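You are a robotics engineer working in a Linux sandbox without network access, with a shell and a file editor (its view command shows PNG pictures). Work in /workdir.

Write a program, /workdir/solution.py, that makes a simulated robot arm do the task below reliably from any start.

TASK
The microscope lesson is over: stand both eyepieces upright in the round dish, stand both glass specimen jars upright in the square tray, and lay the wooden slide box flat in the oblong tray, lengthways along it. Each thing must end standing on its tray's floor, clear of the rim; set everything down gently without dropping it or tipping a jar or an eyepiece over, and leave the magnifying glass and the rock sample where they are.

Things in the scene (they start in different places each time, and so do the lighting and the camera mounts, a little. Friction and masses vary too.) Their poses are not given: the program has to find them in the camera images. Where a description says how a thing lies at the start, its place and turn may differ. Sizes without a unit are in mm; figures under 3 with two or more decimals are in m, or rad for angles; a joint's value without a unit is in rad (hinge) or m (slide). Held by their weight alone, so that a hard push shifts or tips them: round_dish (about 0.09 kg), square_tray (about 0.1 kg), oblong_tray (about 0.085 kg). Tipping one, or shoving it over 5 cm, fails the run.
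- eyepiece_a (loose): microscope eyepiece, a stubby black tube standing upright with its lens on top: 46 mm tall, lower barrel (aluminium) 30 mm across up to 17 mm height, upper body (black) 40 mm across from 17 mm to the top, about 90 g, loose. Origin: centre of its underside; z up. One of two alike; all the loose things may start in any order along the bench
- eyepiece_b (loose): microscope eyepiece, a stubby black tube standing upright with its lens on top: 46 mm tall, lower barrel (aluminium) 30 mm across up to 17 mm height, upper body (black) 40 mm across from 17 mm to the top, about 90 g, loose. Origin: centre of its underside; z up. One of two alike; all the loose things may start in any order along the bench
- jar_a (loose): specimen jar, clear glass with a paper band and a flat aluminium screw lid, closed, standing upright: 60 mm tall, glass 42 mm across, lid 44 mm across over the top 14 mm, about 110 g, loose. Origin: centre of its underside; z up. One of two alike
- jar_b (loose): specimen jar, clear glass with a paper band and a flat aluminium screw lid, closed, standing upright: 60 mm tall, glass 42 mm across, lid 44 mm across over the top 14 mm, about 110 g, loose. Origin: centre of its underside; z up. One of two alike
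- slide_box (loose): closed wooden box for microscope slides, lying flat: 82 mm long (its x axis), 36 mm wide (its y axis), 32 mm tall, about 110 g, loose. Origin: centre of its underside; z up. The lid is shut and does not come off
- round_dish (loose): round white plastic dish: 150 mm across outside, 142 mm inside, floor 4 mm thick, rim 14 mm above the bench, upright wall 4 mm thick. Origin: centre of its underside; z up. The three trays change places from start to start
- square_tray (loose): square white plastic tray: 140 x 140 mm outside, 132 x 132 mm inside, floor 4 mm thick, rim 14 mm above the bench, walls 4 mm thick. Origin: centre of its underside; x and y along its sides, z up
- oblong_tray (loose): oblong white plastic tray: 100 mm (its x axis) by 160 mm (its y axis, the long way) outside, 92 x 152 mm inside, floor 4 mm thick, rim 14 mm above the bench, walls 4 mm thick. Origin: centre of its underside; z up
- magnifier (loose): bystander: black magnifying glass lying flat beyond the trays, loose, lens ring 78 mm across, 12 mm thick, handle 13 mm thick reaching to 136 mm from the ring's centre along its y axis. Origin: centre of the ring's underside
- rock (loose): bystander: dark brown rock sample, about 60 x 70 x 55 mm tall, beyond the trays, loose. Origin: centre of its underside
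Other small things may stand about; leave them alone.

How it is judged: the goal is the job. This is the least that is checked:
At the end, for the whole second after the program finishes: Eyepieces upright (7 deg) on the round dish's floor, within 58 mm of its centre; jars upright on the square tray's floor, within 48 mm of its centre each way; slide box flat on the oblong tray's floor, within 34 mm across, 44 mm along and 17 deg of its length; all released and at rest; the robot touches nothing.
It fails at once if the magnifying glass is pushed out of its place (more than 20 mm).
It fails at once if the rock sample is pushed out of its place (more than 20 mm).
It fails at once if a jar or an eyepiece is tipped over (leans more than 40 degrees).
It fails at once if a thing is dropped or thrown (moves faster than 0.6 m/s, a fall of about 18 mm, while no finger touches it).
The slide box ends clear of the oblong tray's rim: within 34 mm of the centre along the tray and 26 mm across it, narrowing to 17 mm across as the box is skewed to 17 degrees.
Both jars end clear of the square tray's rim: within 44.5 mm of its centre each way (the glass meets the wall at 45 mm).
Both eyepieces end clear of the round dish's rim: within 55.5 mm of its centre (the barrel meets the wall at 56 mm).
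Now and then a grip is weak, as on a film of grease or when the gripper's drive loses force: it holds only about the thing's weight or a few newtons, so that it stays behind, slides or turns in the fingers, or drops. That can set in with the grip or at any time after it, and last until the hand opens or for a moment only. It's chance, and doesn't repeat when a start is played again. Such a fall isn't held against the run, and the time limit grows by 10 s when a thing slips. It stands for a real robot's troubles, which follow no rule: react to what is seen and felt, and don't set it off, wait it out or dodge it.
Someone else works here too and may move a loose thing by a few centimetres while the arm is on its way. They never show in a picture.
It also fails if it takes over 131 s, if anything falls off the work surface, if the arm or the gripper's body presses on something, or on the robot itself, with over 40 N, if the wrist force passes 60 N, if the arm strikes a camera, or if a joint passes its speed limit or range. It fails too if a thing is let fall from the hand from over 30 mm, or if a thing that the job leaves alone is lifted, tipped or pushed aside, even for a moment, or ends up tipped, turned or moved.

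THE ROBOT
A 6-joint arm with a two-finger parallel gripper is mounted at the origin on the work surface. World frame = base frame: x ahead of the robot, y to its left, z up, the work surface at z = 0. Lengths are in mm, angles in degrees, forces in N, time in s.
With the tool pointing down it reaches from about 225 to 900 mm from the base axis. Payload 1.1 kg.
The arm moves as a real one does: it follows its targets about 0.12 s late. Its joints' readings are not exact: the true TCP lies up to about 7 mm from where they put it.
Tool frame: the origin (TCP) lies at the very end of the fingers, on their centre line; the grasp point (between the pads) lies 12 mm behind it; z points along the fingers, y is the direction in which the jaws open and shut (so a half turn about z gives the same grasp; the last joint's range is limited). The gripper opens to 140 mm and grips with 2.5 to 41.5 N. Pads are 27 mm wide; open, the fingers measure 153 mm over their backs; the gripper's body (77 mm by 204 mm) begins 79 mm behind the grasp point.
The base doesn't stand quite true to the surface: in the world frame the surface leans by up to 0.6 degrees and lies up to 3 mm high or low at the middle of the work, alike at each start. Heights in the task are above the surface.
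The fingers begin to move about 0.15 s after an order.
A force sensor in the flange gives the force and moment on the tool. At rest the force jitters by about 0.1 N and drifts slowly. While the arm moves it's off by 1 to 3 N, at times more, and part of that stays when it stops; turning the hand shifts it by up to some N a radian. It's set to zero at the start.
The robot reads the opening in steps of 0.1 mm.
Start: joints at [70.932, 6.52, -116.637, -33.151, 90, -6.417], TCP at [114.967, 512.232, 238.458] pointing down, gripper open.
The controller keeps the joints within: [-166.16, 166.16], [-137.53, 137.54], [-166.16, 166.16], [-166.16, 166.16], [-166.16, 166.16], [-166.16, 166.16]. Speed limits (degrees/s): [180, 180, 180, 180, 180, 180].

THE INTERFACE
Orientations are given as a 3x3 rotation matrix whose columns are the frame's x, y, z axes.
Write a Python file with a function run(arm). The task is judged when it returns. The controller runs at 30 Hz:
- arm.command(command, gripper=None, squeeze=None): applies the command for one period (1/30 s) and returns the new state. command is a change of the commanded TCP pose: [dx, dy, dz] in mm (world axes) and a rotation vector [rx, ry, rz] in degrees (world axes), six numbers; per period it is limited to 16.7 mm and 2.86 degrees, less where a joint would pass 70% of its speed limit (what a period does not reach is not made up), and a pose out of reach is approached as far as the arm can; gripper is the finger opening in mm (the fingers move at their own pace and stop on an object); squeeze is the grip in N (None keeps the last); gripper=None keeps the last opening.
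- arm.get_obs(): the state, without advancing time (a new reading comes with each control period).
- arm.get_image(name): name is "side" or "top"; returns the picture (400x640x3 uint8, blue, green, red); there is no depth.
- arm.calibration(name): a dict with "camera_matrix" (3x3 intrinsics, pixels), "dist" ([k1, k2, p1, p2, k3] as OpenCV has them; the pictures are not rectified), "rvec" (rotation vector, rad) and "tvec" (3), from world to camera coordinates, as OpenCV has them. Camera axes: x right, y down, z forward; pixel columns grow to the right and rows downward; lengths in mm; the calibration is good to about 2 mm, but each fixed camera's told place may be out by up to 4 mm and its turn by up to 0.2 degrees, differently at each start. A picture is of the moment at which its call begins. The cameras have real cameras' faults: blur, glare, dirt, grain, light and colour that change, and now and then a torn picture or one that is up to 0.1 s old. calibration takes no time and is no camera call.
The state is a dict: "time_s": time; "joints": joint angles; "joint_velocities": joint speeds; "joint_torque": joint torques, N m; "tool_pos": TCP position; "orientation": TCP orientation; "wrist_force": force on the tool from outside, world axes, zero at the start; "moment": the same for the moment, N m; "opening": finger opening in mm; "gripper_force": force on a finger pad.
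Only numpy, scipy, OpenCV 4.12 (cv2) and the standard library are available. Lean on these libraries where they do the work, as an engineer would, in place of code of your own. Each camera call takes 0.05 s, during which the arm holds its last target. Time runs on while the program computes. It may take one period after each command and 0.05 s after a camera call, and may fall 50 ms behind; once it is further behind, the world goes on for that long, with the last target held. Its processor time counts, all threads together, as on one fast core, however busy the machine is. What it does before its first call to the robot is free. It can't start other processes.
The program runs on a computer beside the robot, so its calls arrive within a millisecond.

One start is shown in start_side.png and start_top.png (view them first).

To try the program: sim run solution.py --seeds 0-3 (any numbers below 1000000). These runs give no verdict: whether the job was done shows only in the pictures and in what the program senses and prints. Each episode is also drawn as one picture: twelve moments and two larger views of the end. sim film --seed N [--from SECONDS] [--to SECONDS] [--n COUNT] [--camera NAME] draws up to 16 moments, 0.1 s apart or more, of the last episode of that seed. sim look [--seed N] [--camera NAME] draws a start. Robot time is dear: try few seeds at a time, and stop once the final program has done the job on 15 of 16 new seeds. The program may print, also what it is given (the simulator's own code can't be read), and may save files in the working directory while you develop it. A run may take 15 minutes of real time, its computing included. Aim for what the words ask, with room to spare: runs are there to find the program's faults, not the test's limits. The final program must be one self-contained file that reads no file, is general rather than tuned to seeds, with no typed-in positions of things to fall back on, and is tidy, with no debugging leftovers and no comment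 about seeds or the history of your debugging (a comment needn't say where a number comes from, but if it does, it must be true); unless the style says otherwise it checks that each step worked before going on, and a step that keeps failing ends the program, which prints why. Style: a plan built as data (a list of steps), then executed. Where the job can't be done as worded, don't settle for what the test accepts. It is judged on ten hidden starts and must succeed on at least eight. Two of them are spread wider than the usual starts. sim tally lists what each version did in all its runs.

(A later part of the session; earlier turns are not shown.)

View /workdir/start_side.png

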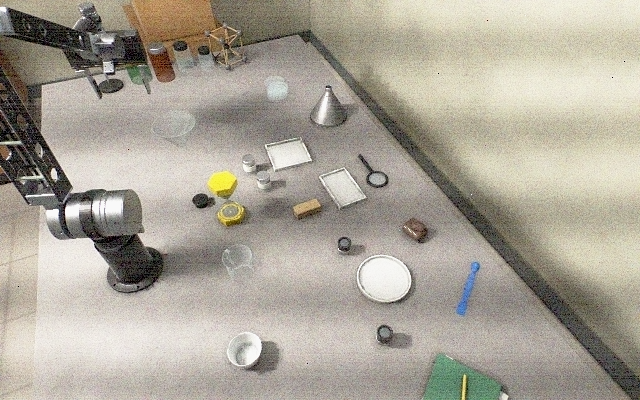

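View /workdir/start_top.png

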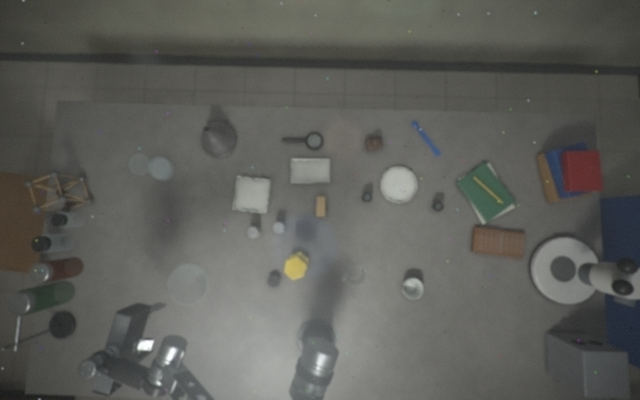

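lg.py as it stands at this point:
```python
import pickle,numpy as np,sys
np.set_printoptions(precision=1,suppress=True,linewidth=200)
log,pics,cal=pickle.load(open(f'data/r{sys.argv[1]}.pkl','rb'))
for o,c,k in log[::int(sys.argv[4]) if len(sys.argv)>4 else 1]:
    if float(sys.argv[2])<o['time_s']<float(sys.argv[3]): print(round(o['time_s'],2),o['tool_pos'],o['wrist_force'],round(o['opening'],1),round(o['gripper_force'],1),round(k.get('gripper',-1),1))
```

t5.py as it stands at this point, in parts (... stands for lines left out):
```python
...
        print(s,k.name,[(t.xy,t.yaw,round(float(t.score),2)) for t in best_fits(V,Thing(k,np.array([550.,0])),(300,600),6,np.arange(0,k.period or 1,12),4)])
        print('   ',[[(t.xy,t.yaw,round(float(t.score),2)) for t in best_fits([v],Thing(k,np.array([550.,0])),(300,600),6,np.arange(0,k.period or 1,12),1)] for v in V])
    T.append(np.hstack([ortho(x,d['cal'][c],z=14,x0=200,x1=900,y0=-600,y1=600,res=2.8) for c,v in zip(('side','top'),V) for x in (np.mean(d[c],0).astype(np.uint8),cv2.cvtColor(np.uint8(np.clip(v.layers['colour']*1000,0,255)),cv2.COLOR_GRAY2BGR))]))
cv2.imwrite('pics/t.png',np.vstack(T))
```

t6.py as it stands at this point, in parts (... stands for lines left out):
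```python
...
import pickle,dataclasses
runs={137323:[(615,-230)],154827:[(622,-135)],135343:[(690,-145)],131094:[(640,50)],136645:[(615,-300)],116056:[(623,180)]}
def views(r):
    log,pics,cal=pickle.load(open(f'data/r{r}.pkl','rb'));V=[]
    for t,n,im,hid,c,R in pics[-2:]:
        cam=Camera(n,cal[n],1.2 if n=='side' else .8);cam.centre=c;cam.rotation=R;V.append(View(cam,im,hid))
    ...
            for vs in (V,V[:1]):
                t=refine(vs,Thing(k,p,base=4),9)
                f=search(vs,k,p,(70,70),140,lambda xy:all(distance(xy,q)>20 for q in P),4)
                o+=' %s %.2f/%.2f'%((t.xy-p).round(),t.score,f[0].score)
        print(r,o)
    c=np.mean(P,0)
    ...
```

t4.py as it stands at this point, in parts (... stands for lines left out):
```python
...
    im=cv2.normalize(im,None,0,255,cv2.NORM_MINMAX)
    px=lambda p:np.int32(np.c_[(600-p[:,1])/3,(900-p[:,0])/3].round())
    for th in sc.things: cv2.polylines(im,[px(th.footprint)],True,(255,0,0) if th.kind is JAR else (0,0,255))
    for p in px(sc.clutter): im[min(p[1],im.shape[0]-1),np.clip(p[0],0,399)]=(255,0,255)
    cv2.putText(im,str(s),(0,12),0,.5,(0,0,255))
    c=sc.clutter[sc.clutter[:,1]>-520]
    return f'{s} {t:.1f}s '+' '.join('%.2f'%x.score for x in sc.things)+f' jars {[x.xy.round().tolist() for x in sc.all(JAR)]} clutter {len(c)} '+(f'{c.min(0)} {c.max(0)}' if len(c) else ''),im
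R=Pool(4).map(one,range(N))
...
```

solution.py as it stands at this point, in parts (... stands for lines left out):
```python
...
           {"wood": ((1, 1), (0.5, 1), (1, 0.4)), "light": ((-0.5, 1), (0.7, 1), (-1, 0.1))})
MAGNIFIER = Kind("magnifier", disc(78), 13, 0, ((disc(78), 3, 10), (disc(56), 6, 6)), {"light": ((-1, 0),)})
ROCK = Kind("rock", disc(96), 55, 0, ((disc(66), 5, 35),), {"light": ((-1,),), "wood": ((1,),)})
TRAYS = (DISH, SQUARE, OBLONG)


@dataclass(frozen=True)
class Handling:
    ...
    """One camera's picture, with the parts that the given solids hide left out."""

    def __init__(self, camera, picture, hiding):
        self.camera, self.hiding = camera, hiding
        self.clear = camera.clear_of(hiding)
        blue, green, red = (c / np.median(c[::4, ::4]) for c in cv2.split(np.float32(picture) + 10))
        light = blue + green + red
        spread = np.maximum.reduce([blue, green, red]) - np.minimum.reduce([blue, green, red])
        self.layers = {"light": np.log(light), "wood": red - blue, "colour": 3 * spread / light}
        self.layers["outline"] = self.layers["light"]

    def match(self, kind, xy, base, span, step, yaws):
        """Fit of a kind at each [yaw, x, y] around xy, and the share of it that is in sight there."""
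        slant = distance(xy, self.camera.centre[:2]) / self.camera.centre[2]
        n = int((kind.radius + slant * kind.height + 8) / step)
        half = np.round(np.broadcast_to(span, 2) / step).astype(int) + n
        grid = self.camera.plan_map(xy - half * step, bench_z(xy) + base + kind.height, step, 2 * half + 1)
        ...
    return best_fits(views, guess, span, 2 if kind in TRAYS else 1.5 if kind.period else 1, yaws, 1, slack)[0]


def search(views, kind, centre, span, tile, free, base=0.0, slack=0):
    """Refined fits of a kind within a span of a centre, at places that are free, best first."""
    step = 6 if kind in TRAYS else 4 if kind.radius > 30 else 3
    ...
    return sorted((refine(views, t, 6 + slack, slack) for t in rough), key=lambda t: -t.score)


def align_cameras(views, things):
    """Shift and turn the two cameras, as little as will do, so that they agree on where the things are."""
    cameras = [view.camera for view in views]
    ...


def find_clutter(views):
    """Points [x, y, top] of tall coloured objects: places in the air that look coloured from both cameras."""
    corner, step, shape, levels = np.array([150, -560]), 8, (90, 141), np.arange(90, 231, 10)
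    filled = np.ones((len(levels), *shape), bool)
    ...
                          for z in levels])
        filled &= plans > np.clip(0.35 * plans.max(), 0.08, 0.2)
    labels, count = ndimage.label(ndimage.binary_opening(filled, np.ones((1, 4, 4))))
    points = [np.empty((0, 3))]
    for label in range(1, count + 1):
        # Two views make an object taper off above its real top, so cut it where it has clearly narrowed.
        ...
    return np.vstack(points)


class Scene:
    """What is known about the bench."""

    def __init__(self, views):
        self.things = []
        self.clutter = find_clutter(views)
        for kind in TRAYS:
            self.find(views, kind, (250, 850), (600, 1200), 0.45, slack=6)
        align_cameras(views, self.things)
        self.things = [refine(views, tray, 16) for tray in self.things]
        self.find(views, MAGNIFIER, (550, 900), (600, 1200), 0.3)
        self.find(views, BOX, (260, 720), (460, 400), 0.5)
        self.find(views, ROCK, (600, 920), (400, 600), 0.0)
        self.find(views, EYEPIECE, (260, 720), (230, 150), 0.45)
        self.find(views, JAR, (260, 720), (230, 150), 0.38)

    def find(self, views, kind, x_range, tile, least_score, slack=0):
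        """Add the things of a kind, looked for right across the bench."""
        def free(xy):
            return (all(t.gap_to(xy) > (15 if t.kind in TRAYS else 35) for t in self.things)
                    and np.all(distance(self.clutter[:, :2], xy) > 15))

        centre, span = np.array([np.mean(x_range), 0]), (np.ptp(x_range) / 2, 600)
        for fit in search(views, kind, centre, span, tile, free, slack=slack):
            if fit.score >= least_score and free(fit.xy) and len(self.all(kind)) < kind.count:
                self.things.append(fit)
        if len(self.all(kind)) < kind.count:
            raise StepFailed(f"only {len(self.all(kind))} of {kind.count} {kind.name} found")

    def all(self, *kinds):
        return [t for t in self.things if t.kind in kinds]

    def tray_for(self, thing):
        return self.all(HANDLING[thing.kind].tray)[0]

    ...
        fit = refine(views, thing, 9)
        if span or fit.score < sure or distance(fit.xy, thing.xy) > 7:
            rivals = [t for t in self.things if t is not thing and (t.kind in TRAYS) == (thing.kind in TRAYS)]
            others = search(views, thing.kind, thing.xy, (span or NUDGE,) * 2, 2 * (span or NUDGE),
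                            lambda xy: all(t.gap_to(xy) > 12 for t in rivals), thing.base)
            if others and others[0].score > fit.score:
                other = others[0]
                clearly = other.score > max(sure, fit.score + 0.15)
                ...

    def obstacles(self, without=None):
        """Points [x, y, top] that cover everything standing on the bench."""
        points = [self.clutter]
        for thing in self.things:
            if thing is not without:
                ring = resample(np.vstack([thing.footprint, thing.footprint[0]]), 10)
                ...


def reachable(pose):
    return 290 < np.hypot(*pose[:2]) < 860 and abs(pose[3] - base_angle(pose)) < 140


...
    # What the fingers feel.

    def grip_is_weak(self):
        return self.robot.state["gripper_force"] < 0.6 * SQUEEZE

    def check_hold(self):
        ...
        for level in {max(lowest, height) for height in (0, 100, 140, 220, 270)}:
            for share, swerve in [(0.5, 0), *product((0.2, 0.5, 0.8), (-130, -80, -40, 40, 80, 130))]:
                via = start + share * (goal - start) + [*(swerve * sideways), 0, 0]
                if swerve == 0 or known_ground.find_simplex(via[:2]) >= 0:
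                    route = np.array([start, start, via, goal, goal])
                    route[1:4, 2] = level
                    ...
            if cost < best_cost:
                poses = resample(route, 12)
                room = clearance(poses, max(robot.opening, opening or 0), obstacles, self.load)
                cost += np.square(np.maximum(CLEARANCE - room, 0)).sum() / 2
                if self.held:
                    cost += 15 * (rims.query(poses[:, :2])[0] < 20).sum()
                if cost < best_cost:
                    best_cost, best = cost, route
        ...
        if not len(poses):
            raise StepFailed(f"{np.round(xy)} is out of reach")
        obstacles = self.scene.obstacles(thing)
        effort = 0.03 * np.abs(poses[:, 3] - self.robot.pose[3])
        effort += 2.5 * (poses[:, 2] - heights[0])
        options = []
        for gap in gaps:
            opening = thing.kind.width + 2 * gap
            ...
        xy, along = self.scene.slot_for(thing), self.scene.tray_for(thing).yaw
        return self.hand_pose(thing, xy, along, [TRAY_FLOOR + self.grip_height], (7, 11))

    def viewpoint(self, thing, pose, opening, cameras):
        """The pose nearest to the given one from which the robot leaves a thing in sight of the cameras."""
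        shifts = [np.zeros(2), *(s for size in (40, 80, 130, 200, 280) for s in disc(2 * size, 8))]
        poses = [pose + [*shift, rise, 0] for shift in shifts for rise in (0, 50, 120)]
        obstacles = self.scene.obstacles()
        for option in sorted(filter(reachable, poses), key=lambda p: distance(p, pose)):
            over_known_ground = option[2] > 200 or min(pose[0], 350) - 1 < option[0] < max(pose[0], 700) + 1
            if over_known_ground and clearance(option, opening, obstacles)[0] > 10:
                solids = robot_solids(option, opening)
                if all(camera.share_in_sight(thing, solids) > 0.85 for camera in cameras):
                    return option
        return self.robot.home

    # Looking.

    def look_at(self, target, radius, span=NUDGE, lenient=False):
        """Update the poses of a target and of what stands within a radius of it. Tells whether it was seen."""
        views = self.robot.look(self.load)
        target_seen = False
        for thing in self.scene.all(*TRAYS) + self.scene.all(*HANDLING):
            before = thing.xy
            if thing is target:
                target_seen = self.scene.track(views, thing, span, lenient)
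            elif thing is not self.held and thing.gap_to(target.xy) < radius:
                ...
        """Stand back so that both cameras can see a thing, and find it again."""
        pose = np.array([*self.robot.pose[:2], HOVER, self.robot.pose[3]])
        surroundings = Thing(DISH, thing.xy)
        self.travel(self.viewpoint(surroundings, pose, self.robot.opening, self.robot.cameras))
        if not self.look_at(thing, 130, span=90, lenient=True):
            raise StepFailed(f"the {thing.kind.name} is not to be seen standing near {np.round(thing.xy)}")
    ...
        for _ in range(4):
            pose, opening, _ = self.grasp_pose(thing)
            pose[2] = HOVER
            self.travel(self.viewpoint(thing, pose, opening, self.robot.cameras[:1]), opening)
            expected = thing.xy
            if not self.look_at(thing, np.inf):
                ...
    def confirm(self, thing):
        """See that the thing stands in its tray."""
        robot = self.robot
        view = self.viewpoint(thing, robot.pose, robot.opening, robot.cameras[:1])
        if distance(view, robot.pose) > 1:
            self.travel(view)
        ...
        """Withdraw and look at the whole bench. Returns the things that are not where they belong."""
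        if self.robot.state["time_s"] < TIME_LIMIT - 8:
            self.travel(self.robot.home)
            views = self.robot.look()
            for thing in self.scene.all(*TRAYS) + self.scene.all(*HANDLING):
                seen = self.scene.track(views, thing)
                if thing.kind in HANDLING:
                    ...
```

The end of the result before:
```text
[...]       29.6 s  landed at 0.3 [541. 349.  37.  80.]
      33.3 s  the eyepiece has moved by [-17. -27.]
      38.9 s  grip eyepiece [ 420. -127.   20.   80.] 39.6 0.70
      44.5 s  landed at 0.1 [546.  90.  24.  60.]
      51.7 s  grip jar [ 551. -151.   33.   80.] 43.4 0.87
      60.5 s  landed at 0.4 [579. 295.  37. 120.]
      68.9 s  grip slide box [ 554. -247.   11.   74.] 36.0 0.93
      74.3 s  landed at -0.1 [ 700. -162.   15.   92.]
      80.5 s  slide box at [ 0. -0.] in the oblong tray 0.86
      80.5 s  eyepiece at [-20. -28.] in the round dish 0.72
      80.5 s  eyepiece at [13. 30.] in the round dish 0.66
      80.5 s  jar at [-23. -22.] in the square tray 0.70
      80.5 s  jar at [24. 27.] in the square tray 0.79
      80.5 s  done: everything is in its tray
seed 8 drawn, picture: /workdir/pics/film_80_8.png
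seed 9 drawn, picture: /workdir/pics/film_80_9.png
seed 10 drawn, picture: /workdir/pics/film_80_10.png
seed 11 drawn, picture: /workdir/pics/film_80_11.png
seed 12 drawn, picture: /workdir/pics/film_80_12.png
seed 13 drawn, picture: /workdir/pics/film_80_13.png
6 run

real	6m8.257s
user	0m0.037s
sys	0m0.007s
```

```bash
cd /workdir; cat > ends.py <<'E'
import cv2,numpy as np,sys,glob,re
T=[]
for f in sys.argv[1:]:
    im=cv2.imread(f);a=im[675+60:675+350,600+170:600+490];b=im[675+120:675+290,170:440]
    t=np.vstack([cv2.resize(a,(480,435),interpolation=cv2.INTER_CUBIC),cv2.resize(b,(480,302),interpolation=cv2.INTER_CUBIC)])
    cv2.putText(t,re.findall(r'_(\d+)\.png',f)[0],(5,25),0,.8,(0,0,255),2);T.append(t)
T+=[T[0]*0]*(-len(T)%4)
cv2.imwrite('pics/t.png',np.vstack([np.hstack(T[i:i+4]) for i in range(0,len(T),4)]))
E
python3 ends.py pics/film_80_{8,9,10,11,12,13}.png pics/film_73_{5,6}.png
python3 - <<'E'
import pickle,numpy as np
for r,t,p in [(138794,20.8,(459,-14)),(135810,50.3,(385,-314)),(152598,32.4,(437,-100)),(137323,5.0,(571,388)),(154827,24.6,(459,-249))]:
    log=pickle.load(open(f'data/r{r}.pkl','rb'))[0]
    o=min(log,key=lambda l:abs(l[0]['time_s']-t))[0]['tool_pos'];print(o.round(),np.linalg.norm(o-[*p,0]).round())
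E
python3 lg.py 135810 69.5 75 4;  python3 lg.py 132395 56.1 57.6 2
```

View /workdir/pics/t.png

```text
[505. 158.  91.] 200.0
[ 512. -230.   93.] 178.0
[526. 127.  92.] 260.0
[573. 389. 196.] 196.0
[548.  37.  82.] 310.0
69.57 [ 367.  -324.7   20.7] [-4.1  2.4  0.2] 43.6 0.0 33.0
69.7 [ 367.  -324.8   20.7] [-4.4  2.6  0.5] 39.6 20.0 -1
69.83 [ 367.  -324.8   20.8] [-4.3  2.5  0.3] 39.6 20.0 -1
69.97 [ 366.9 -324.6   21.9] [-4.2  2.2 -1.4] 39.6 20.0 -1
70.1 [ 366.5 -324.2   29.8] [-4.3  2.4 -1.9] 39.6 20.0 -1
70.23 [ 366.7 -324.5   40.8] [-4.4  2.2 -1.5] 39.6 20.0 -1
70.37 [ 367.  -324.7   51.2] [-3.9  2.2 -2.3] 39.6 20.0 -1
70.5 [ 367.1 -324.8   61.2] [-4.   2.2 -1.7] 39.6 20.0 -1
70.63 [ 367.5 -325.3   67.3] [-4.1  2.3 -0.7] 39.6 20.0 -1
70.77 [ 367.1 -324.9   67.2] [-4.1  2.5 -1.5] 39.8 7.4 -1
70.9 [ 367.1 -324.8   67.1] [-3.8  2.6 -1.5] 39.8 7.1 -1
71.03 [ 367.  -324.7   67. ] [-3.9  2.5 -1.6] 39.8 7.1 -1
71.17 [ 367.  -324.7   67. ] [-4.1  2.4 -1.5] 39.8 7.1 -1
71.3 [ 367.  -324.7   66.6] [-4.   2.  -1.2] 39.8 7.1 -1
71.43 [ 367.6 -325.4   63.8] [-4.6  2.  -0.7] 39.8 7.1 -1
71.57 [ 367.4 -325.2   59.6] [-4.1  2.5 -1.2] 39.8 7.1 -1
71.7 [ 367.2 -324.9   55.7] [-4.4  3.2 -0.6] 39.8 7.1 -1
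71.83 [ 367.1 -324.9   52. ] [-5.   2.7 -0.5] 39.8 7.1 -1
71.97 [ 367.1 -324.9   48.2] [-4.3  2.8 -0.8] 39.8 7.1 -1
72.1 [ 367.1 -324.8   44.5] [-4.8  2.6 -0.5] 39.8 7.1 -1
72.23 [ 367.1 -324.8   40.8] [-4.8  2.7 -0.5] 39.8 7.1 -1
72.37 [ 367.1 -324.8   37. ] [-4.3  2.8 -0.7] 39.8 7.1 -1
72.5 [ 367.1 -324.8   33.3] [-4.2  1.9 -1.1] 39.8 7.1 -1
72.63 [ 367.1 -324.8   29.6] [-4.2  2.8 -1.1] 39.8 7.1 -1
72.77 [ 366.9 -324.7   26.5] [-4.   2.4 -1. ] 39.8 7.1 -1
72.9 [ 367.1 -324.8   25.2] [-4.4  2.4  0.4] 39.8 7.1 -1
73.03 [ 367.2 -325.    24.8] [-4.2  2.4 -0.7] 39.8 7.1 -1
73.17 [ 367.1 -324.8   24.9] [-4.2  2.1 -0.7] 39.8 7.1 -1
73.3 [ 367.1 -324.8   25. ] [-4.4  2.2 -1. ] 39.8 7.1 48.5
73.43 [ 367.1 -324.9   25.3] [-4.1  2.1 -0.1] 44.7 0.0 60.0
73.57 [ 367.1 -324.9   25.4] [-4.3  2.3 -0.3] 55.7 0.0 -1
73.7 [ 367.1 -324.9   25.3] [-4.3  2.4 -0. ] 59.8 0.0 -1
73.83 [ 367.1 -324.8   25.3] [-4.3  2.4 -0.4] 60.0 0.0 -1
73.97 [ 366.6 -324.3   27.5] [-4.   2.4 -1. ] 60.0 0.0 -1
74.1 [ 365.6 -323.2   40.4] [-5.3  1.9 -1.4] 60.0 0.0 -1
74.23 [ 366.2 -323.9   64.8] [-5.6  2.3 -0.2] 60.0 0.0 -1
74.37 [ 367.1 -324.9   85.3] [-4.6  3.6 -1.2] 60.0 0.0 -1
74.5 [ 367.1 -324.8   91.2] [-4.2  2.6 -0.7] 60.0 0.0 -1
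74.63 [ 366.6 -324.4   90.7] [-3.9  2.2 -1. ] 60.0 0.0 -1
74.77 [ 366.8 -324.5   90.5] [-4.3  2.3 -0.9] 60.0 0.0 -1
74.9 [ 366.9 -324.6   90.6] [-4.2  2.2 -0.5] 70.3 0.0 -1
56.16 [ 530.  -132.8   34.8] [2.  0.9 0.7] 53.5 0.0 42.9
56.23 [ 530.  -132.8   34.8] [1.9 1.  0.8] 49.7 0.0 39.0
56.29 [ 530.  -132.8   34.9] [2.2 1.4 0.5] 45.7 0.1 -1
56.36 [ 530.  -132.8   34.9] [1.8 1.  0.3] 43.4 20.0 -1
56.42 [ 530.  -132.8   34.9] [1.9 1.1 0.7] 43.4 20.0 -1
56.49 [ 530.  -132.8   34.9] [1.9 1.2 0.5] 43.4 17.5 -1
56.56 [ 530.  -132.8   34.8] [2.  1.  0.5] 43.5 13.0 -1
56.62 [ 530.  -132.8   35.2] [ 2.1  1.3 -0.3] 43.5 12.8 -1
56.69 [ 529.4 -132.6   37. ] [ 2.2  1.  -1.4] 43.5 12.8 -1
56.76 [ 528.9 -132.4   41.1] [ 1.1  0.2 -1.3] 43.6 12.8 -1
56.83 [ 529.  -132.4   46.6] [ 1.   0.3 -1.1] 43.6 12.8 -1
56.89 [ 529.5 -132.6   52.5] [ 2.2  1.2 -0.1] 43.5 12.8 -1
56.96 [ 529.9 -132.7   58.1] [ 2.4  2.1 -0.4] 43.0 12.8 -1
57.02 [ 530.2 -132.9   63.6] [1.9 1.6 0.5] 39.0 0.0 -1
57.09 [ 530.5 -133.    68.8] [1.6 2.8 0.7] 37.5 0.0 -1
57.16 [ 531.  -133.2   72.1] [1.8 1.9 0.9] 37.1 0.0 -1
57.23 [ 530.8 -133.1   72.6] [ 1.2  1.5 -0.2] 37.0 0.0 -1
57.29 [ 530.5 -133.    72.4] [ 1.4  1.3 -0.2] 37.0 0.0 42.4
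57.36 [ 530.5 -133.    72.3] [1.7 1.2 0. ] 37.0 0.0 47.8
57.42 [ 530.4 -132.9   72.1] [ 1.8  1.3 -0. ] 39.4 0.0 53.2
57.49 [ 530.3 -132.9   71.9] [1.9 0.9 0.1] 44.0 0.0 58.6
57.56 [ 530.3 -132.9   71.8] [1.6 1.2 0.2] 49.3 0.0 64.0
```

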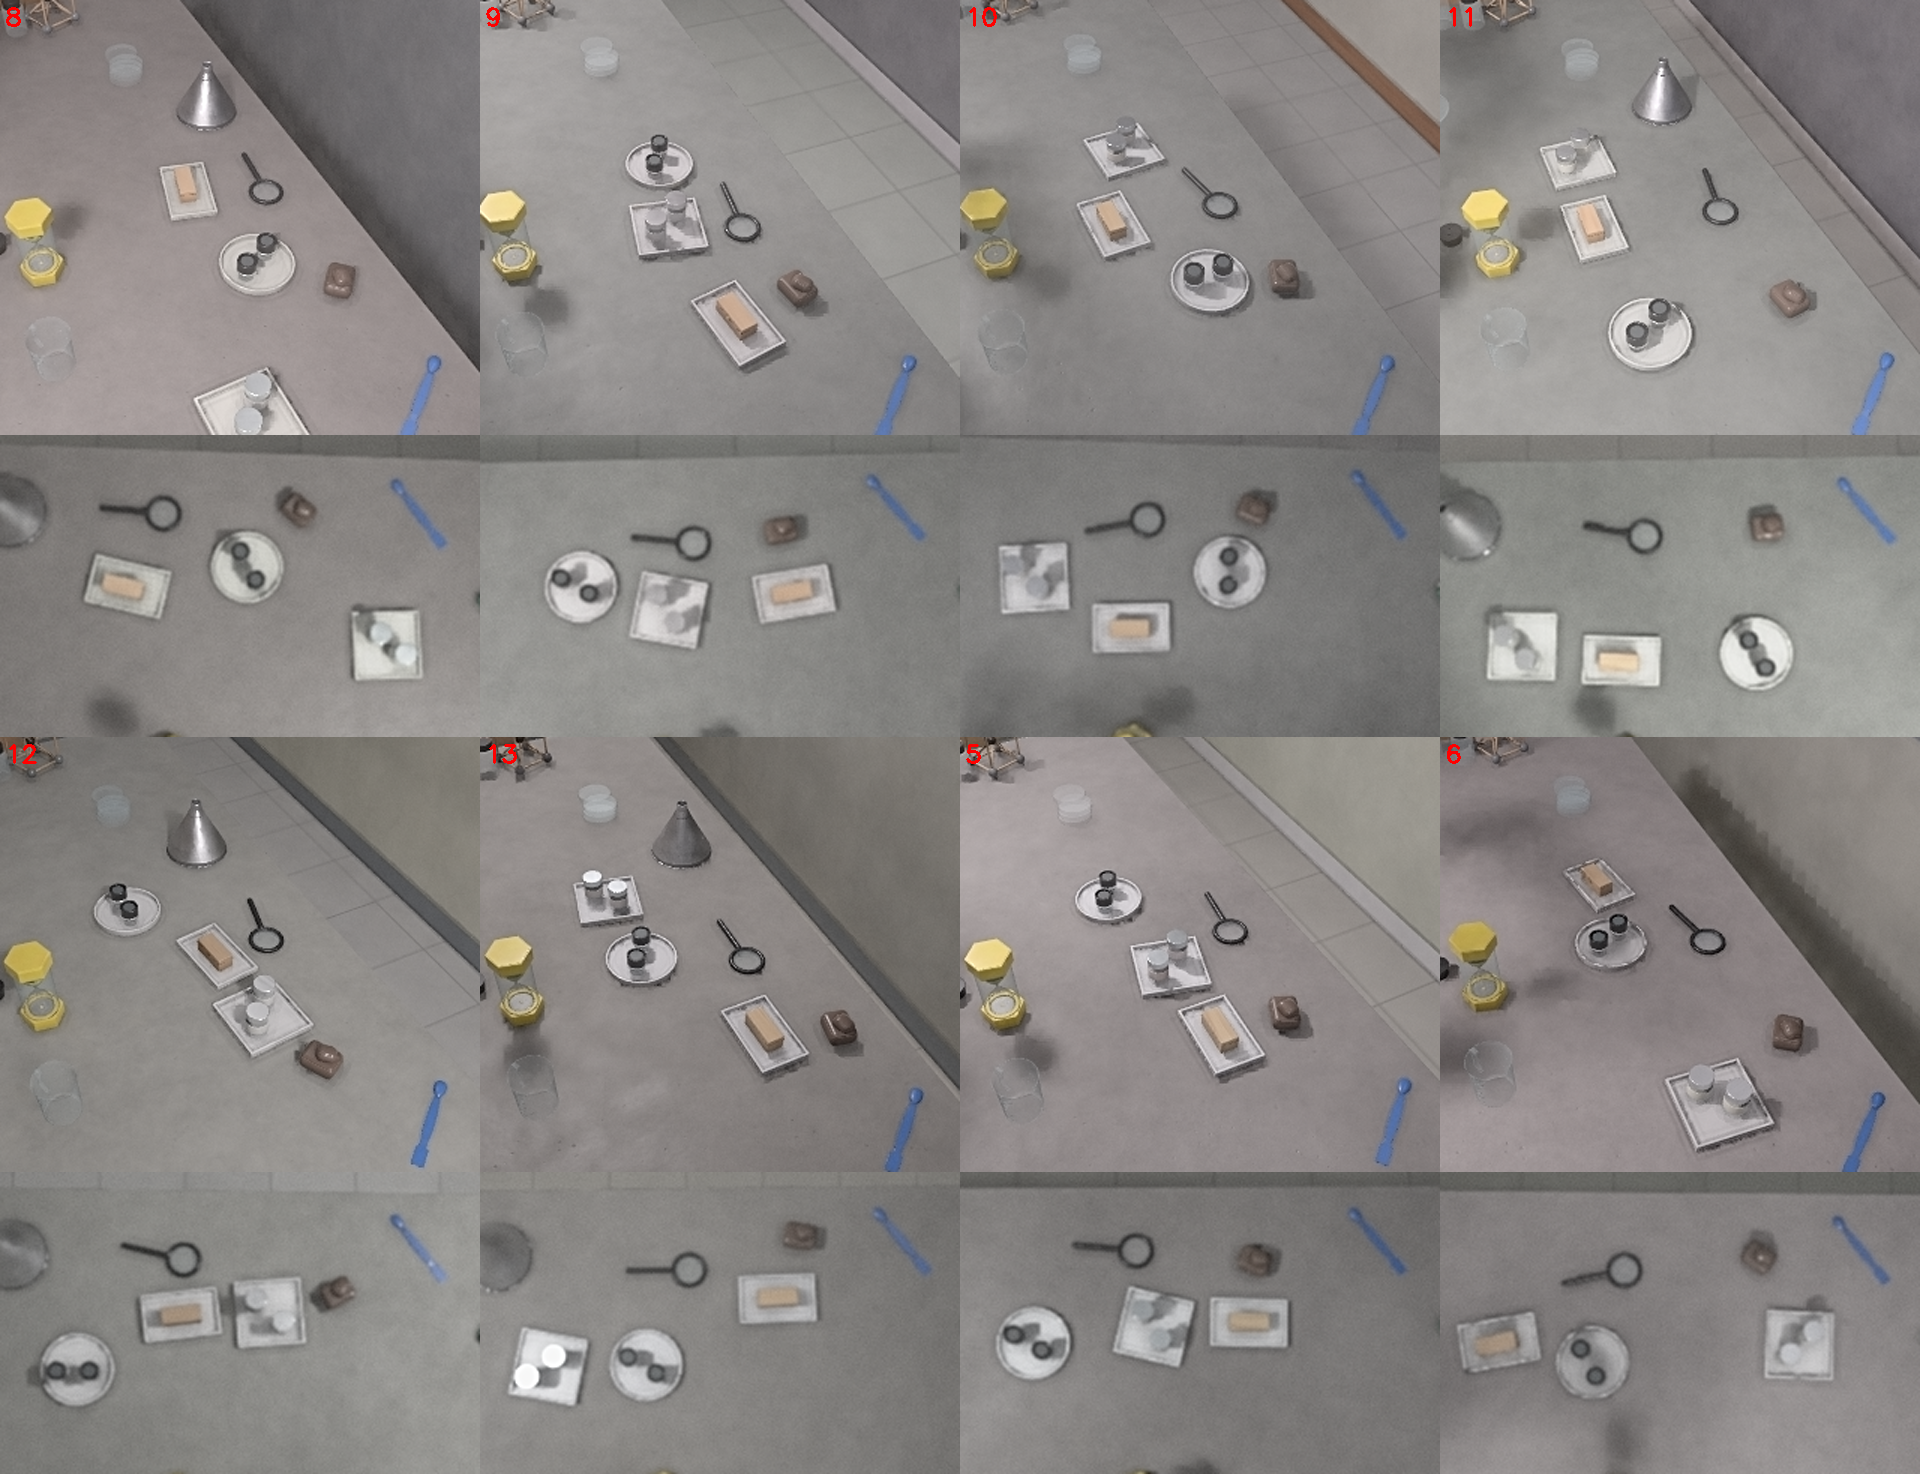

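```bash
cd /workdir; python3 - <<'E'
s=open('solution.py').read()
def rep(a,b):
    global s
    assert s.count(a)==1,(s.count(a),a)
    s=s.replace(a,b)
def between(a,b,new):
    global s
    i=s.index(a);j=s.index(b,i) if b else len(s)
    s=s[:i]+new+s[j:]
rep("< 0.6 * SQUEEZE","< 0.85 * SQUEEZE")
# clutter as solids that also hide
rep('''    """Points [x, y, top] of tall coloured objects: places in the air that look coloured from both cameras."""''',
'''    """Tall coloured objects, each as the cloud of points in the air that look coloured from both cameras."""''')
between("    points = [np.empty((0, 3))]","class Scene",'''    clouds = []
    for label in range(1, count + 1):
        # Two views make an object taper off above its real top, so cut it where it has clearly narrowed.
        areas = (labels == label).sum((1, 2))
        top = np.flatnonzero(areas >= 0.6 * areas.max())[-1]
        cells = np.argwhere(labels[:top + 1] == label)
        clouds.append(np.column_stack([corner + step * cells[:, 1:], levels[cells[:, 0]]]))
    return clouds


''')
between("    def __init__(self, views):\n        self.things","    def all(self",'''    def __init__(self, views):
        self.things = []
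        self.clutter = find_clutter(views)
        for view in views:
            view.hide(self.clutter)
        for kind in TRAYS:
            self.find(views, kind, (250, 850), (600, 1200), 0.45, slack=6)
        align_cameras(views, self.things)
        self.things = [refine(views, tray, 16) for tray in self.things]
        self.find(views, BOX, (250, 730), (480, 400), 0.5)
        self.find(views, MAGNIFIER, (600, 960), (360, 1200), 0.5)
        self.find(views, ROCK, (600, 960), (360, 600), 0.38)
        self.find(views, EYEPIECE, (250, 730), (240, 150), 0.45)
        self.find(views, JAR, (250, 730), (240, 150), 0.38)
        self.near_edge = min(thing.xy[0] for thing in self.things) - 20

    def find(self, views, kind, x_range, tile, least_score, slack=0):
        """Add the things of a kind, looked for right across the bench."""
        def free(xy):
            return (all(t.gap_to(xy) > (15 if t.kind in TRAYS else 35) for t in self.things)
                    and all(distance(cloud[:, :2], xy).min() > 15 for cloud in self.clutter))

        centre, span = np.array([np.mean(x_range), 0]), (np.ptp(x_range) / 2, 600)
        for fit in search(views, Thing(kind, centre), span, tile, free, slack=slack):
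            if fit.score >= least_score and free(fit.xy) and len(self.all(kind)) < kind.count:
                self.things.append(fit)
        if len(self.all(kind)) < kind.count and kind not in BYSTANDERS:
            raise StepFailed(f"only {len(self.all(kind))} of {kind.count} {kind.name} found")

''')
rep("TRAYS = (DISH, SQUARE, OBLONG)\n","TRAYS = (DISH, SQUARE, OBLONG)\nBYSTANDERS = (MAGNIFIER, ROCK)\n")
rep("        points = [self.clutter]\n","        points = [at_level(np.unique(cloud[:, :2], axis=0), cloud[:, 2].max()) for cloud in self.clutter]\n")
between("def search(","def align_cameras",'''def search(views, guess, span, tile, free, twist=90, slack=0):
    """Refined fits within a span and a twist of a guess, at places that are free, best first."""
    kind = guess.kind
    step = 6 if kind in TRAYS else 4 if kind.radius > 30 else 3
    twist = min(twist, kind.period / 2)
    yaws = guess.yaw + np.arange(-twist, twist or 1, 10)
    tiles = np.ceil(2 * np.divide(span, tile)).astype(int)
    half = np.divide(span, tiles)
    rough = []
    for index in np.ndindex(*tiles):
        centre = guess.xy - span + half * (2 * np.array(index) + 1)
        rough += best_fits(views, Thing(kind, centre, base=guess.base), half + step, step, yaws, 5, slack)
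    rough = sorted((t for t in rough if free(t.xy)), key=lambda t: -t.score)[:2 + min(tiles.prod() - 1, 4)]
    return sorted((refine(views, t, 6 + slack, slack) for t in rough), key=lambda t: -t.score)


''')
rep("[:2 + min(tiles.prod() - 1, 4)]","[:shortlist]")
rep("def search(views, guess, span, tile, free, twist=90, slack=0):","def search(views, guess, span, tile, free, shortlist, twist=90, slack=0):")
rep("tile, free, slack=slack):","tile, free, 3 * kind.count, slack=slack):")
rep('''            others = search(views, thing.kind, thing.xy, (span or NUDGE,) * 2, 2 * (span or NUDGE),
                            lambda xy: all(t.gap_to(xy) > 12 for t in rivals), thing.base)
''','''            reach = np.full(2, span or NUDGE)
            others = search(views, thing, reach, 2 * reach, lambda xy: all(t.gap_to(xy) > 12 for t in rivals),
                            shortlist=1 if thing.kind in TRAYS else 2, twist=90 if lenient else 30)
''')
rep('''        self.camera, self.hiding = camera, hiding
        self.clear = camera.clear_of(hiding)
''','''        self.camera, self.hiding = camera, []
        self.hide(hiding)
''')
rep('''        self.layers["outline"] = self.layers["light"]
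''','''        self.layers["outline"] = self.layers["light"]

    def hide(self, solids):
        self.hiding = self.hiding + solids
        self.clear = self.camera.clear_of(self.hiding)
''')
rep("        views = self.robot.look(self.load)\n","        views = self.look()\n")
rep("            views = self.robot.look()\n","            views = self.look()\n")
rep('''    # Looking.

''','''    # Looking.

    def look(self):
        views = self.robot.look(self.load)
        for view in views:
            view.hide(self.scene.clutter)
        return views

''')
between("    def viewpoint(","        shifts =",'''    def viewpoint(self, thing, pose, opening, views_wanted=1):
        """The pose nearest to the given one from which the robot leaves a thing in sight of the cameras."""
        cameras = [camera for camera in self.robot.cameras
                   if camera.share_in_sight(thing, self.scene.clutter) > 0.6][:views_wanted]
''')
rep("if all(camera.share_in_sight(thing, solids) > 0.85 for camera in cameras):","if all(c.share_in_sight(thing, solids) > 0.85 * c.share_in_sight(thing, []) for c in cameras):")
rep("self.robot.opening, self.robot.cameras))","self.robot.opening, views_wanted=2))")
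rep("opening, self.robot.cameras[:1]), opening)","opening), opening)")
rep("robot.opening, robot.cameras[:1])","robot.opening)")
rep("option[2] > 200 or min(pose[0], 350) - 1 < option[0] < max(pose[0], 700) + 1","option[2] > 200 or self.scene.near_edge < option[0] <= max(pose[0], far_edge)")
rep("        obstacles = self.scene.obstacles()\n","        obstacles = self.scene.obstacles()\n        far_edge = max(tray.xy[0] for tray in self.scene.all(*TRAYS))\n")
rep("290 < np.hypot(*pose[:2]) < 860","240 < np.hypot(*pose[:2]) < 885")
rep("if swerve == 0 or known_ground","if swerve == 0 or level > 200 or known_ground")
rep('''.sum() / 2
''','''.sum() / 2
                cost += np.maximum(260 - distance(poses[:, :2], 0), 0).sum()    # keep off the base
''')
rep('''        effort = 0.03 * np.abs(poses[:, 3] - self.robot.pose[3])
        effort += 2.5 * (poses[:, 2] - heights[0])
''','''        # Glassware is hard to see, so the hand's long body had better stay over the ground that the job covers.
        overhang = np.maximum(self.scene.near_edge - xy[0] + 102 * np.abs(np.sin(np.radians(poses[:, 3]))), 0)
        effort = (0.03 * np.abs(poses[:, 3] - self.robot.pose[3]) + 0.01 * np.abs(poses[:, 3] - base_angle(xy))
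                  + 0.1 * overhang + 2.5 * (poses[:, 2] - heights[0]))
''')
open('solution.py','w').write(s)
E
cat > t8.py <<'E'
from solution import *
import pickle,glob,sys
for r in (166964,145893,135810,138794,131094,154827):
    log,pics,cal=pickle.load(open(f'data/r{r}.pkl','rb'));V=[]
    for t,n,im,hid,c,R in pics[-2:]:
        cam=Camera(n,cal[n],1.2 if n=='side' else .8);cam.centre=c;cam.rotation=R;V.append(View(cam,im,hid))
    P=[log[i][0]['tool_pos'][:2] for i in range(10,len(log)) if 43<log[i-9][0]['opening']<44 and 43<log[i-1][0]['opening']<44.2 and log[i][0]['opening']>=44.2 and log[i][0]['tool_pos'][2]<50][-2:]
    o=''
    for p in P:
        for vs in (V,V[:1]):
            t=refine(vs,Thing(JAR,p,base=4),9)
            f=search(vs,t,np.array([70,70]),140,lambda xy:all(distance(xy,q)>20 for q in P),2)
            o+=' %s %.2f/%.2f'%((t.xy-p).round(),t.score,f[0].score)
    print(r,o)
E
python3 t8.py; sed -i 's/c=sc.clutter\[sc.clutter\[:,1\]>-520\]/c=np.vstack(sc.clutter+[np.empty((0,3))])/; s/for p in px(sc.clutter):/for p in px(np.vstack(sc.clutter+[np.empty((0,3))])):/' t4.py; OMP_NUM_THREADS=1 OPENBLAS_NUM_THREADS=1 python3 t4.py
```

```text
166964  [-2.  4.] 0.34/0.30 [-2.  3.] 0.49/0.36 [-3.  0.] 0.32/0.38 [-2.  0.] 0.33/0.46
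145893  [-7.  5.] 0.29/0.32 [-6.  3.] 0.36/0.28 [-5.  0.] 0.47/0.34 [-5.  0.] 0.59/0.34
135810  [-3.  1.] 0.45/0.32 [-3.  1.] 0.60/0.46 [-5.  0.] 0.44/0.36 [-5.  0.] 0.54/0.46
138794  [ 3. -1.] 0.57/0.32 [ 4. -2.] 0.54/0.31 [0. 2.] 0.45/0.32 [1. 0.] 0.49/0.29
131094  [-4.  2.] 0.43/0.28 [-4.  3.] 0.59/0.42 [-6.  0.] 0.41/0.30 [-5.  0.] 0.47/0.42
154827  [0. 4.] 0.47/0.37 [0. 4.] 0.62/0.50 [0. 1.] 0.59/0.37 [0. 1.] 0.69/0.50
0 5.8s 0.83 0.82 0.81 0.93 0.86 0.62 0.84 0.81 0.85 0.82 jars [[425.0, 27.0], [484.0, 437.0]] clutter 711 [262.  40.  90.] [342. 136. 170.]
1 5.8s 0.84 0.83 0.81 0.90 0.85 0.64 0.72 0.72 0.95 0.93 jars [[354.0, -314.0], [460.0, 430.0]] clutter 762 [262.  32.  90.] [334. 136. 180.]
2 4.8s 0.82 0.80 0.81 0.94 0.84 0.63 0.84 0.78 0.90 0.86 jars [[427.0, -232.0], [454.0, -102.0]] clutter 591 [270.  40.  90.] [334. 128. 180.]
3 4.9s 0.80 0.78 0.82 0.95 0.74 0.61 0.82 0.75 0.96 0.92 jars [[410.0, 192.0], [498.0, -125.0]] clutter 768 [262.  32.  90.] [334. 128. 180.]
4 4.6s 0.86 0.86 0.87 0.85 0.90 0.64 0.77 0.73 0.92 0.92 jars [[471.0, -239.0], [405.0, -287.0]] clutter 896 [254.  32.  90.] [334. 136. 180.]
5 5.7s 0.78 0.81 0.84 0.79 0.86 0.63 0.76 0.72 0.88 0.83 jars [[520.0, -421.0], [481.0, 233.0]] clutter 210 [270.  40.  90.] [326. 128. 140.]
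6 6.2s 0.74 0.77 0.78 0.91 0.86 0.67 0.76 0.73 0.81 0.75 jars [[437.0, -105.0], [467.0, 209.0]] clutter 772 [262.  32.  90.] [334. 128. 190.]
7 6.1s 0.77 0.79 0.69 0.90 0.83 0.65 0.80 0.80 0.94 0.92 jars [[477.0, -77.0], [472.0, 70.0]] clutter 824 [254.  32.  90.] [334. 128. 190.]
8 4.6s 0.84 0.88 0.90 0.89 0.88 0.63 0.78 0.75 0.96 0.94 jars [[411.0, 150.0], [544.0, -154.0]] clutter 844 [254.  32.  90.] [342. 128. 180.]
9 5.3s 0.85 0.83 0.84 0.90 0.87 0.62 0.83 0.73 0.91 0.72 jars [[449.0, -241.0], [341.0, 282.0]] clutter 634 [262.  40.  90.] [334. 128. 180.]
10 5.3s 0.87 0.91 0.86 0.94 0.90 0.63 0.78 0.74 0.98 0.94 jars [[452.0, -55.0], [510.0, -351.0]] clutter 747 [262.  32.  90.] [334. 128. 190.]
11 5.2s 0.77 0.83 0.75 0.75 0.80 0.57 0.75 0.60 0.83 0.74 jars [[417.0, -103.0], [393.0, 184.0]] clutter 364 [262.  56. 100.] [318. 112. 180.]
12 4.7s 0.86 0.82 0.83 0.85 0.85 0.64 0.74 0.68 0.99 0.77 jars [[530.0, -133.0], [389.0, 476.0]] clutter 764 [262.  40.  90.] [334. 128. 180.]
13 4.9s 0.84 0.87 0.85 0.94 0.85 0.59 0.77 0.77 0.96 0.92 jars [[551.0, -151.0], [357.0, 239.0]] clutter 699 [262.  40.  90.] [334. 128. 180.]
14 5.2s 0.80 0.81 0.79 0.93 0.84 0.60 0.75 0.73 0.69 0.63 jars [[402.0, 171.0], [366.0, -422.0]] clutter 994 [254.  40.  90.] [334. 128. 200.]
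15 5.1s 0.88 0.85 0.85 0.88 0.85 0.73 0.81 0.74 0.97 0.89 jars [[483.0, -96.0], [390.0, 202.0]] clutter 791 [262.  40.  90.] [342. 128. 180.]
16 5.3s 0.88 0.87 0.84 0.92 0.87 0.62 0.86 0.76 0.85 0.82 jars [[403.0, -169.0], [397.0, 209.0]] clutter 803 [254.  32.  90.] [334. 128. 180.]
17 5.8s 0.79 0.84 0.79 0.84 0.88 0.60 0.84 0.78 0.93 0.92 jars [[480.0, -168.0], [445.0, 300.0]] clutter 755 [262.  40.  90.] [334. 128. 180.]
18 5.7s 0.80 0.82 0.82 0.87 0.86 0.64 0.76 0.71 0.71 0.59 jars [[443.0, -381.0], [417.0, 442.0]] clutter 672 [262.  40.  90.] [334. 128. 180.]
19 4.8s 0.89 0.88 0.89 0.85 0.87 0.65 0.80 0.71 0.99 0.86 jars [[547.0, -136.0], [324.0, 289.0]] clutter 764 [262.  40.  90.] [342. 136. 170.]
20 5.6s 0.89 0.92 0.88 0.89 0.87 0.63 0.77 0.72 0.94 0.67 jars [[436.0, -218.0], [457.0, 309.0]] clutter 803 [254.  32.  90.] [342. 128. 180.]
21 5.4s 0.69 0.71 0.71 0.87 0.84 0.55 0.81 0.76 0.90 0.81 jars [[524.0, -235.0], [488.0, 231.0]] clutter 708 [262.  40.  90.] [334. 128. 170.]
22 5.8s 0.82 0.77 0.81 0.94 0.78 0.59 0.77 0.74 0.95 0.89 jars [[468.0, -9.0], [491.0, -190.0]] clutter 708 [262.  40.  90.] [334. 128. 180.]
23 4.4s 0.80 0.82 0.80 0.86 0.86 0.72 0.73 0.72 0.97 0.94 jars [[488.0, 67.0], [513.0, -49.0]] clutter 775 [254.  32.  90.] [334. 128. 180.]
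24 5.3s 0.86 0.83 0.82 0.85 0.86 0.51 0.75 0.69 0.92 0.88 jars [[496.0, -80.0], [371.0, -461.0]] clutter 689 [262.  40.  90.] [334. 136. 170.]
25 5.2s 0.71 0.82 0.77 0.89 0.85 0.57 0.80 0.74 0.95 0.94 jars [[500.0, 29.0], [431.0, 96.0]] clutter 741 [262.  32.  90.] [334. 128. 180.]
26 4.8s 0.82 0.84 0.78 0.89 0.88 0.66 0.74 0.70 0.84 0.75 jars [[535.0, -203.0], [384.0, 280.0]] clutter 696 [262.  40.  90.] [334. 128. 180.]
27 4.4s 0.78 0.81 0.87 0.87 0.84 0.65 0.77 0.76 0.93 0.92 jars [[454.0, 95.0], [375.0, -281.0]] clutter 777 [262.  32.  90.] [342. 128. 190.]
28 5.5s 0.88 0.82 0.84 0.80 0.79 0.47 0.80 0.78 0.95 0.95 jars [[352.0, -250.0], [430.0, -18.0]] clutter 572 [262.  32.  90.] [326. 128. 180.]
29 5.3s 0.90 0.91 0.89 0.85 0.88 0.57 0.80 0.78 1.00 0.98 jars [[412.0, -277.0], [386.0, -176.0]] clutter 824 [254.  32.  90.] [334. 128. 180.]
30 5.2s 0.79 0.80 0.83 0.82 0.87 0.55 0.74 0.70 0.99 0.91 jars [[437.0, -64.0], [379.0, -425.0]] clutter 803 [262.  32.  90.] [342. 128. 180.]
31 4.5s 0.75 0.76 0.89 0.81 0.86 0.65 0.71 0.70 0.84 0.77 jars [[391.0, 355.0], [476.0, -217.0]] clutter 586 [262.  40.  90.] [326. 128. 170.]
32 4.6s 0.82 0.86 0.81 0.90 0.89 0.60 0.84 0.82 0.86 0.82 jars [[440.0, 48.0], [525.0, -110.0]] clutter 679 [262.  40.  90.] [334. 136. 170.]
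33 5.8s 0.77 0.79 0.80 0.84 0.85 0.56 0.73 0.69 0.92 0.91 jars [[504.0, -468.0], [520.0, 99.0]] clutter 567 [262.  48.  90.] [326. 136. 170.]
34 5.5s 0.84 0.84 0.84 0.87 0.83 0.58 0.73 0.72 0.98 0.97 jars [[400.0, -149.0], [439.0, -334.0]] clutter 779 [262.  32.  90.] [342. 128. 180.]
35 6.1s 0.84 0.89 0.82 0.89 0.86 0.63 0.72 0.71 0.97 0.94 jars [[380.0, -216.0], [484.0, -326.0]] clutter 1110 [254.  32.  90.] [342. 136. 210.]
36 4.4s 0.78 0.80 0.80 0.90 0.81 0.54 0.77 0.74 0.96 0.93 jars [[412.0, 143.0], [393.0, -218.0]] clutter 815 [262.  32.  90.] [342. 128. 190.]
37 5.2s 0.79 0.83 0.81 0.91 0.85 0.64 0.82 0.77 0.92 0.91 jars [[454.0, -225.0], [422.0, 103.0]] clutter 208 [270.  40.  90.] [326. 120. 140.]
38 5.4s 0.75 0.78 0.75 0.89 0.84 0.53 0.77 0.72 0.88 0.87 jars [[396.0, 459.0], [422.0, -275.0]] clutter 0 
39 5.2s 0.85 0.89 0.89 0.92 0.87 0.55 0.75 0.68 0.85 0.81 jars [[550.0, 438.0], [415.0, 241.0]] clutter 795 [262.  32.  90.] [342. 128. 180.]
40 4.5s 0.87 0.83 0.85 0.92 0.85 0.59 0.78 0.73 0.99 0.96 jars [[387.0, 212.0], [382.0, -254.0]] clutter 768 [262.  40.  90.] [342. 128. 180.]
41 5.5s 0.79 0.83 0.81 0.86 0.89 0.56 0.78 0.77 0.97 0.95 jars [[462.0, -314.0], [432.0, 176.0]] clutter 619 [270.  32. 100.] [334. 120. 190.]
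42 5.6s 0.77 0.84 0.81 0.91 0.88 0.67 0.79 0.77 0.94 0.81 jars [[448.0, -370.0], [484.0, 307.0]] clutter 799 [262.  40.  90.] [342. 136. 180.]
43 5.4s 0.63 0.73 0.72 0.86 0.81 0.66 0.76 0.70 0.95 0.92 jars [[429.0, 15.0], [371.0, -256.0]] clutter 701 [262.  40.  90.] [342. 128. 180.]
44 4.6s 0.85 0.82 0.83 0.88 0.86 0.62 0.79 0.75 0.94 0.92 jars [[539.0, -455.0], [466.0, 52.0]] clutter 661 [262.  32.  90.] [334. 128. 180.]
45 4.5s 0.83 0.78 0.79 0.76 0.80 0.48 0.78 0.76 0.96 0.83 jars [[360.0, 328.0], [416.0, -378.0]] clutter 654 [262.  40.  90.] [334. 128. 170.]
46 5.8s 0.83 0.85 0.82 0.84 0.86 0.66 0.72 0.71 0.79 0.72 jars [[358.0, -317.0], [518.0, -74.0]] clutter 688 [262.  40.  90.] [334. 128. 180.]
47 5.5s 0.83 0.77 0.79 0.96 0.79 0.58 0.77 0.76 0.95 0.87 jars [[444.0, 151.0], [519.0, -327.0]] clutter 761 [262.  40.  90.] [334. 136. 180.]
48 5.3s 0.84 0.88 0.83 0.84 0.75 0.60 0.77 0.74 0.92 0.91 jars [[499.0, -236.0], [407.0, 340.0]] clutter 806 [262.  32.  90.] [350. 128. 190.]
49 4.5s 0.69 0.73 0.76 0.90 0.77 0.62 0.79 0.71 0.91 0.71 jars [[359.0, -253.0], [344.0, 423.0]] clutter 731 [262.  32.  90.] [342. 128. 180.]
50 4.7s 0.88 0.85 0.86 0.85 0.87 0.60 0.80 0.79 0.96 0.79 jars [[439.0, -18.0], [329.0, 298.0]] clutter 862 [254.  24.  90.] [342. 128. 180.]
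51 5.6s 0.71 0.75 0.76 0.89 0.87 0.64 0.81 0.79 0.90 0.85 jars [[403.0, 266.0], [508.0, -452.0]] clutter 714 [262.  40.  90.] [334. 136. 170.]
52 4.7s 0.84 0.88 0.85 0.88 0.83 0.65 0.79 0.78 0.84 0.83 jars [[458.0, -39.0], [467.0, 337.0]] clutter 892 [262.  32.  90.] [342. 128. 190.]
53 5.0s 0.85 0.92 0.86 0.90 0.85 0.62 0.81 0.69 0.98 0.91 jars [[532.0, 149.0], [442.0, -340.0]] clutter 819 [262.  32.  90.] [342. 128. 180.]
54 5.0s 0.85 0.84 0.87 0.95 0.89 0.60 0.78 0.75 0.82 0.62 jars [[355.0, -359.0], [505.0, 285.0]] clutter 660 [262.  40.  90.] [334. 120. 180.]
55 4.6s 0.89 0.87 0.85 0.95 0.87 0.60 0.75 0.71 0.88 0.77 jars [[505.0, -348.0], [454.0, 478.0]] clutter 694 [262.  40.  90.] [334. 128. 180.]
56 6.1s 0.83 0.85 0.83 0.91 0.85 0.68 0.83 0.83 0.81 0.78 jars [[472.0, 231.0], [503.0, -21.0]] clutter 749 [262.  32.  90.] [342. 120. 190.]
57 6.1s 0.78 0.81 0.77 0.91 0.88 0.69 0.77 0.71 0.89 0.87 jars [[423.0, 229.0], [474.0, 40.0]] clutter 685 [262.  40.  90.] [342. 128. 180.]
58 6.1s 0.89 0.79 0.84 0.84 0.90 0.59 0.80 0.75 0.92 0.78 jars [[398.0, -282.0], [456.0, 118.0]] clutter 606 [262.  32.  90.] [342. 128. 190.]
59 6.0s 0.84 0.82 0.72 0.89 0.74 0.53 0.79 0.68 0.87 0.75 jars [[446.0, -242.0], [431.0, 407.0]] clutter 730 [262.  40.  90.] [334. 120. 190.]
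60 5.9s 0.87 0.81 0.85 0.94 0.87 0.63 0.82 0.82 0.89 0.88 jars [[550.0, 273.0], [461.0, 294.0]] clutter 780 [262.  32.  90.] [334. 128. 180.]
61 5.1s 0.69 0.78 0.75 0.92 0.85 0.70 0.70 0.70 0.82 0.74 jars [[507.0, 128.0], [525.0, 313.0]] clutter 712 [262.  40.  90.] [334. 128. 180.]
62 5.7s 0.84 0.81 0.75 0.92 0.85 0.56 0.77 0.76 0.81 0.78 jars [[361.0, -228.0], [471.0, 483.0]] clutter 1029 [262.  32.  90.] [350. 128. 200.]
63 5.7s 0.74 0.75 0.73 0.88 0.71 0.47 0.75 0.74 0.88 0.79 jars [[547.0, -401.0], [501.0, 419.0]] clutter 754 [262.  32.  90.] [334. 120. 190.]
```

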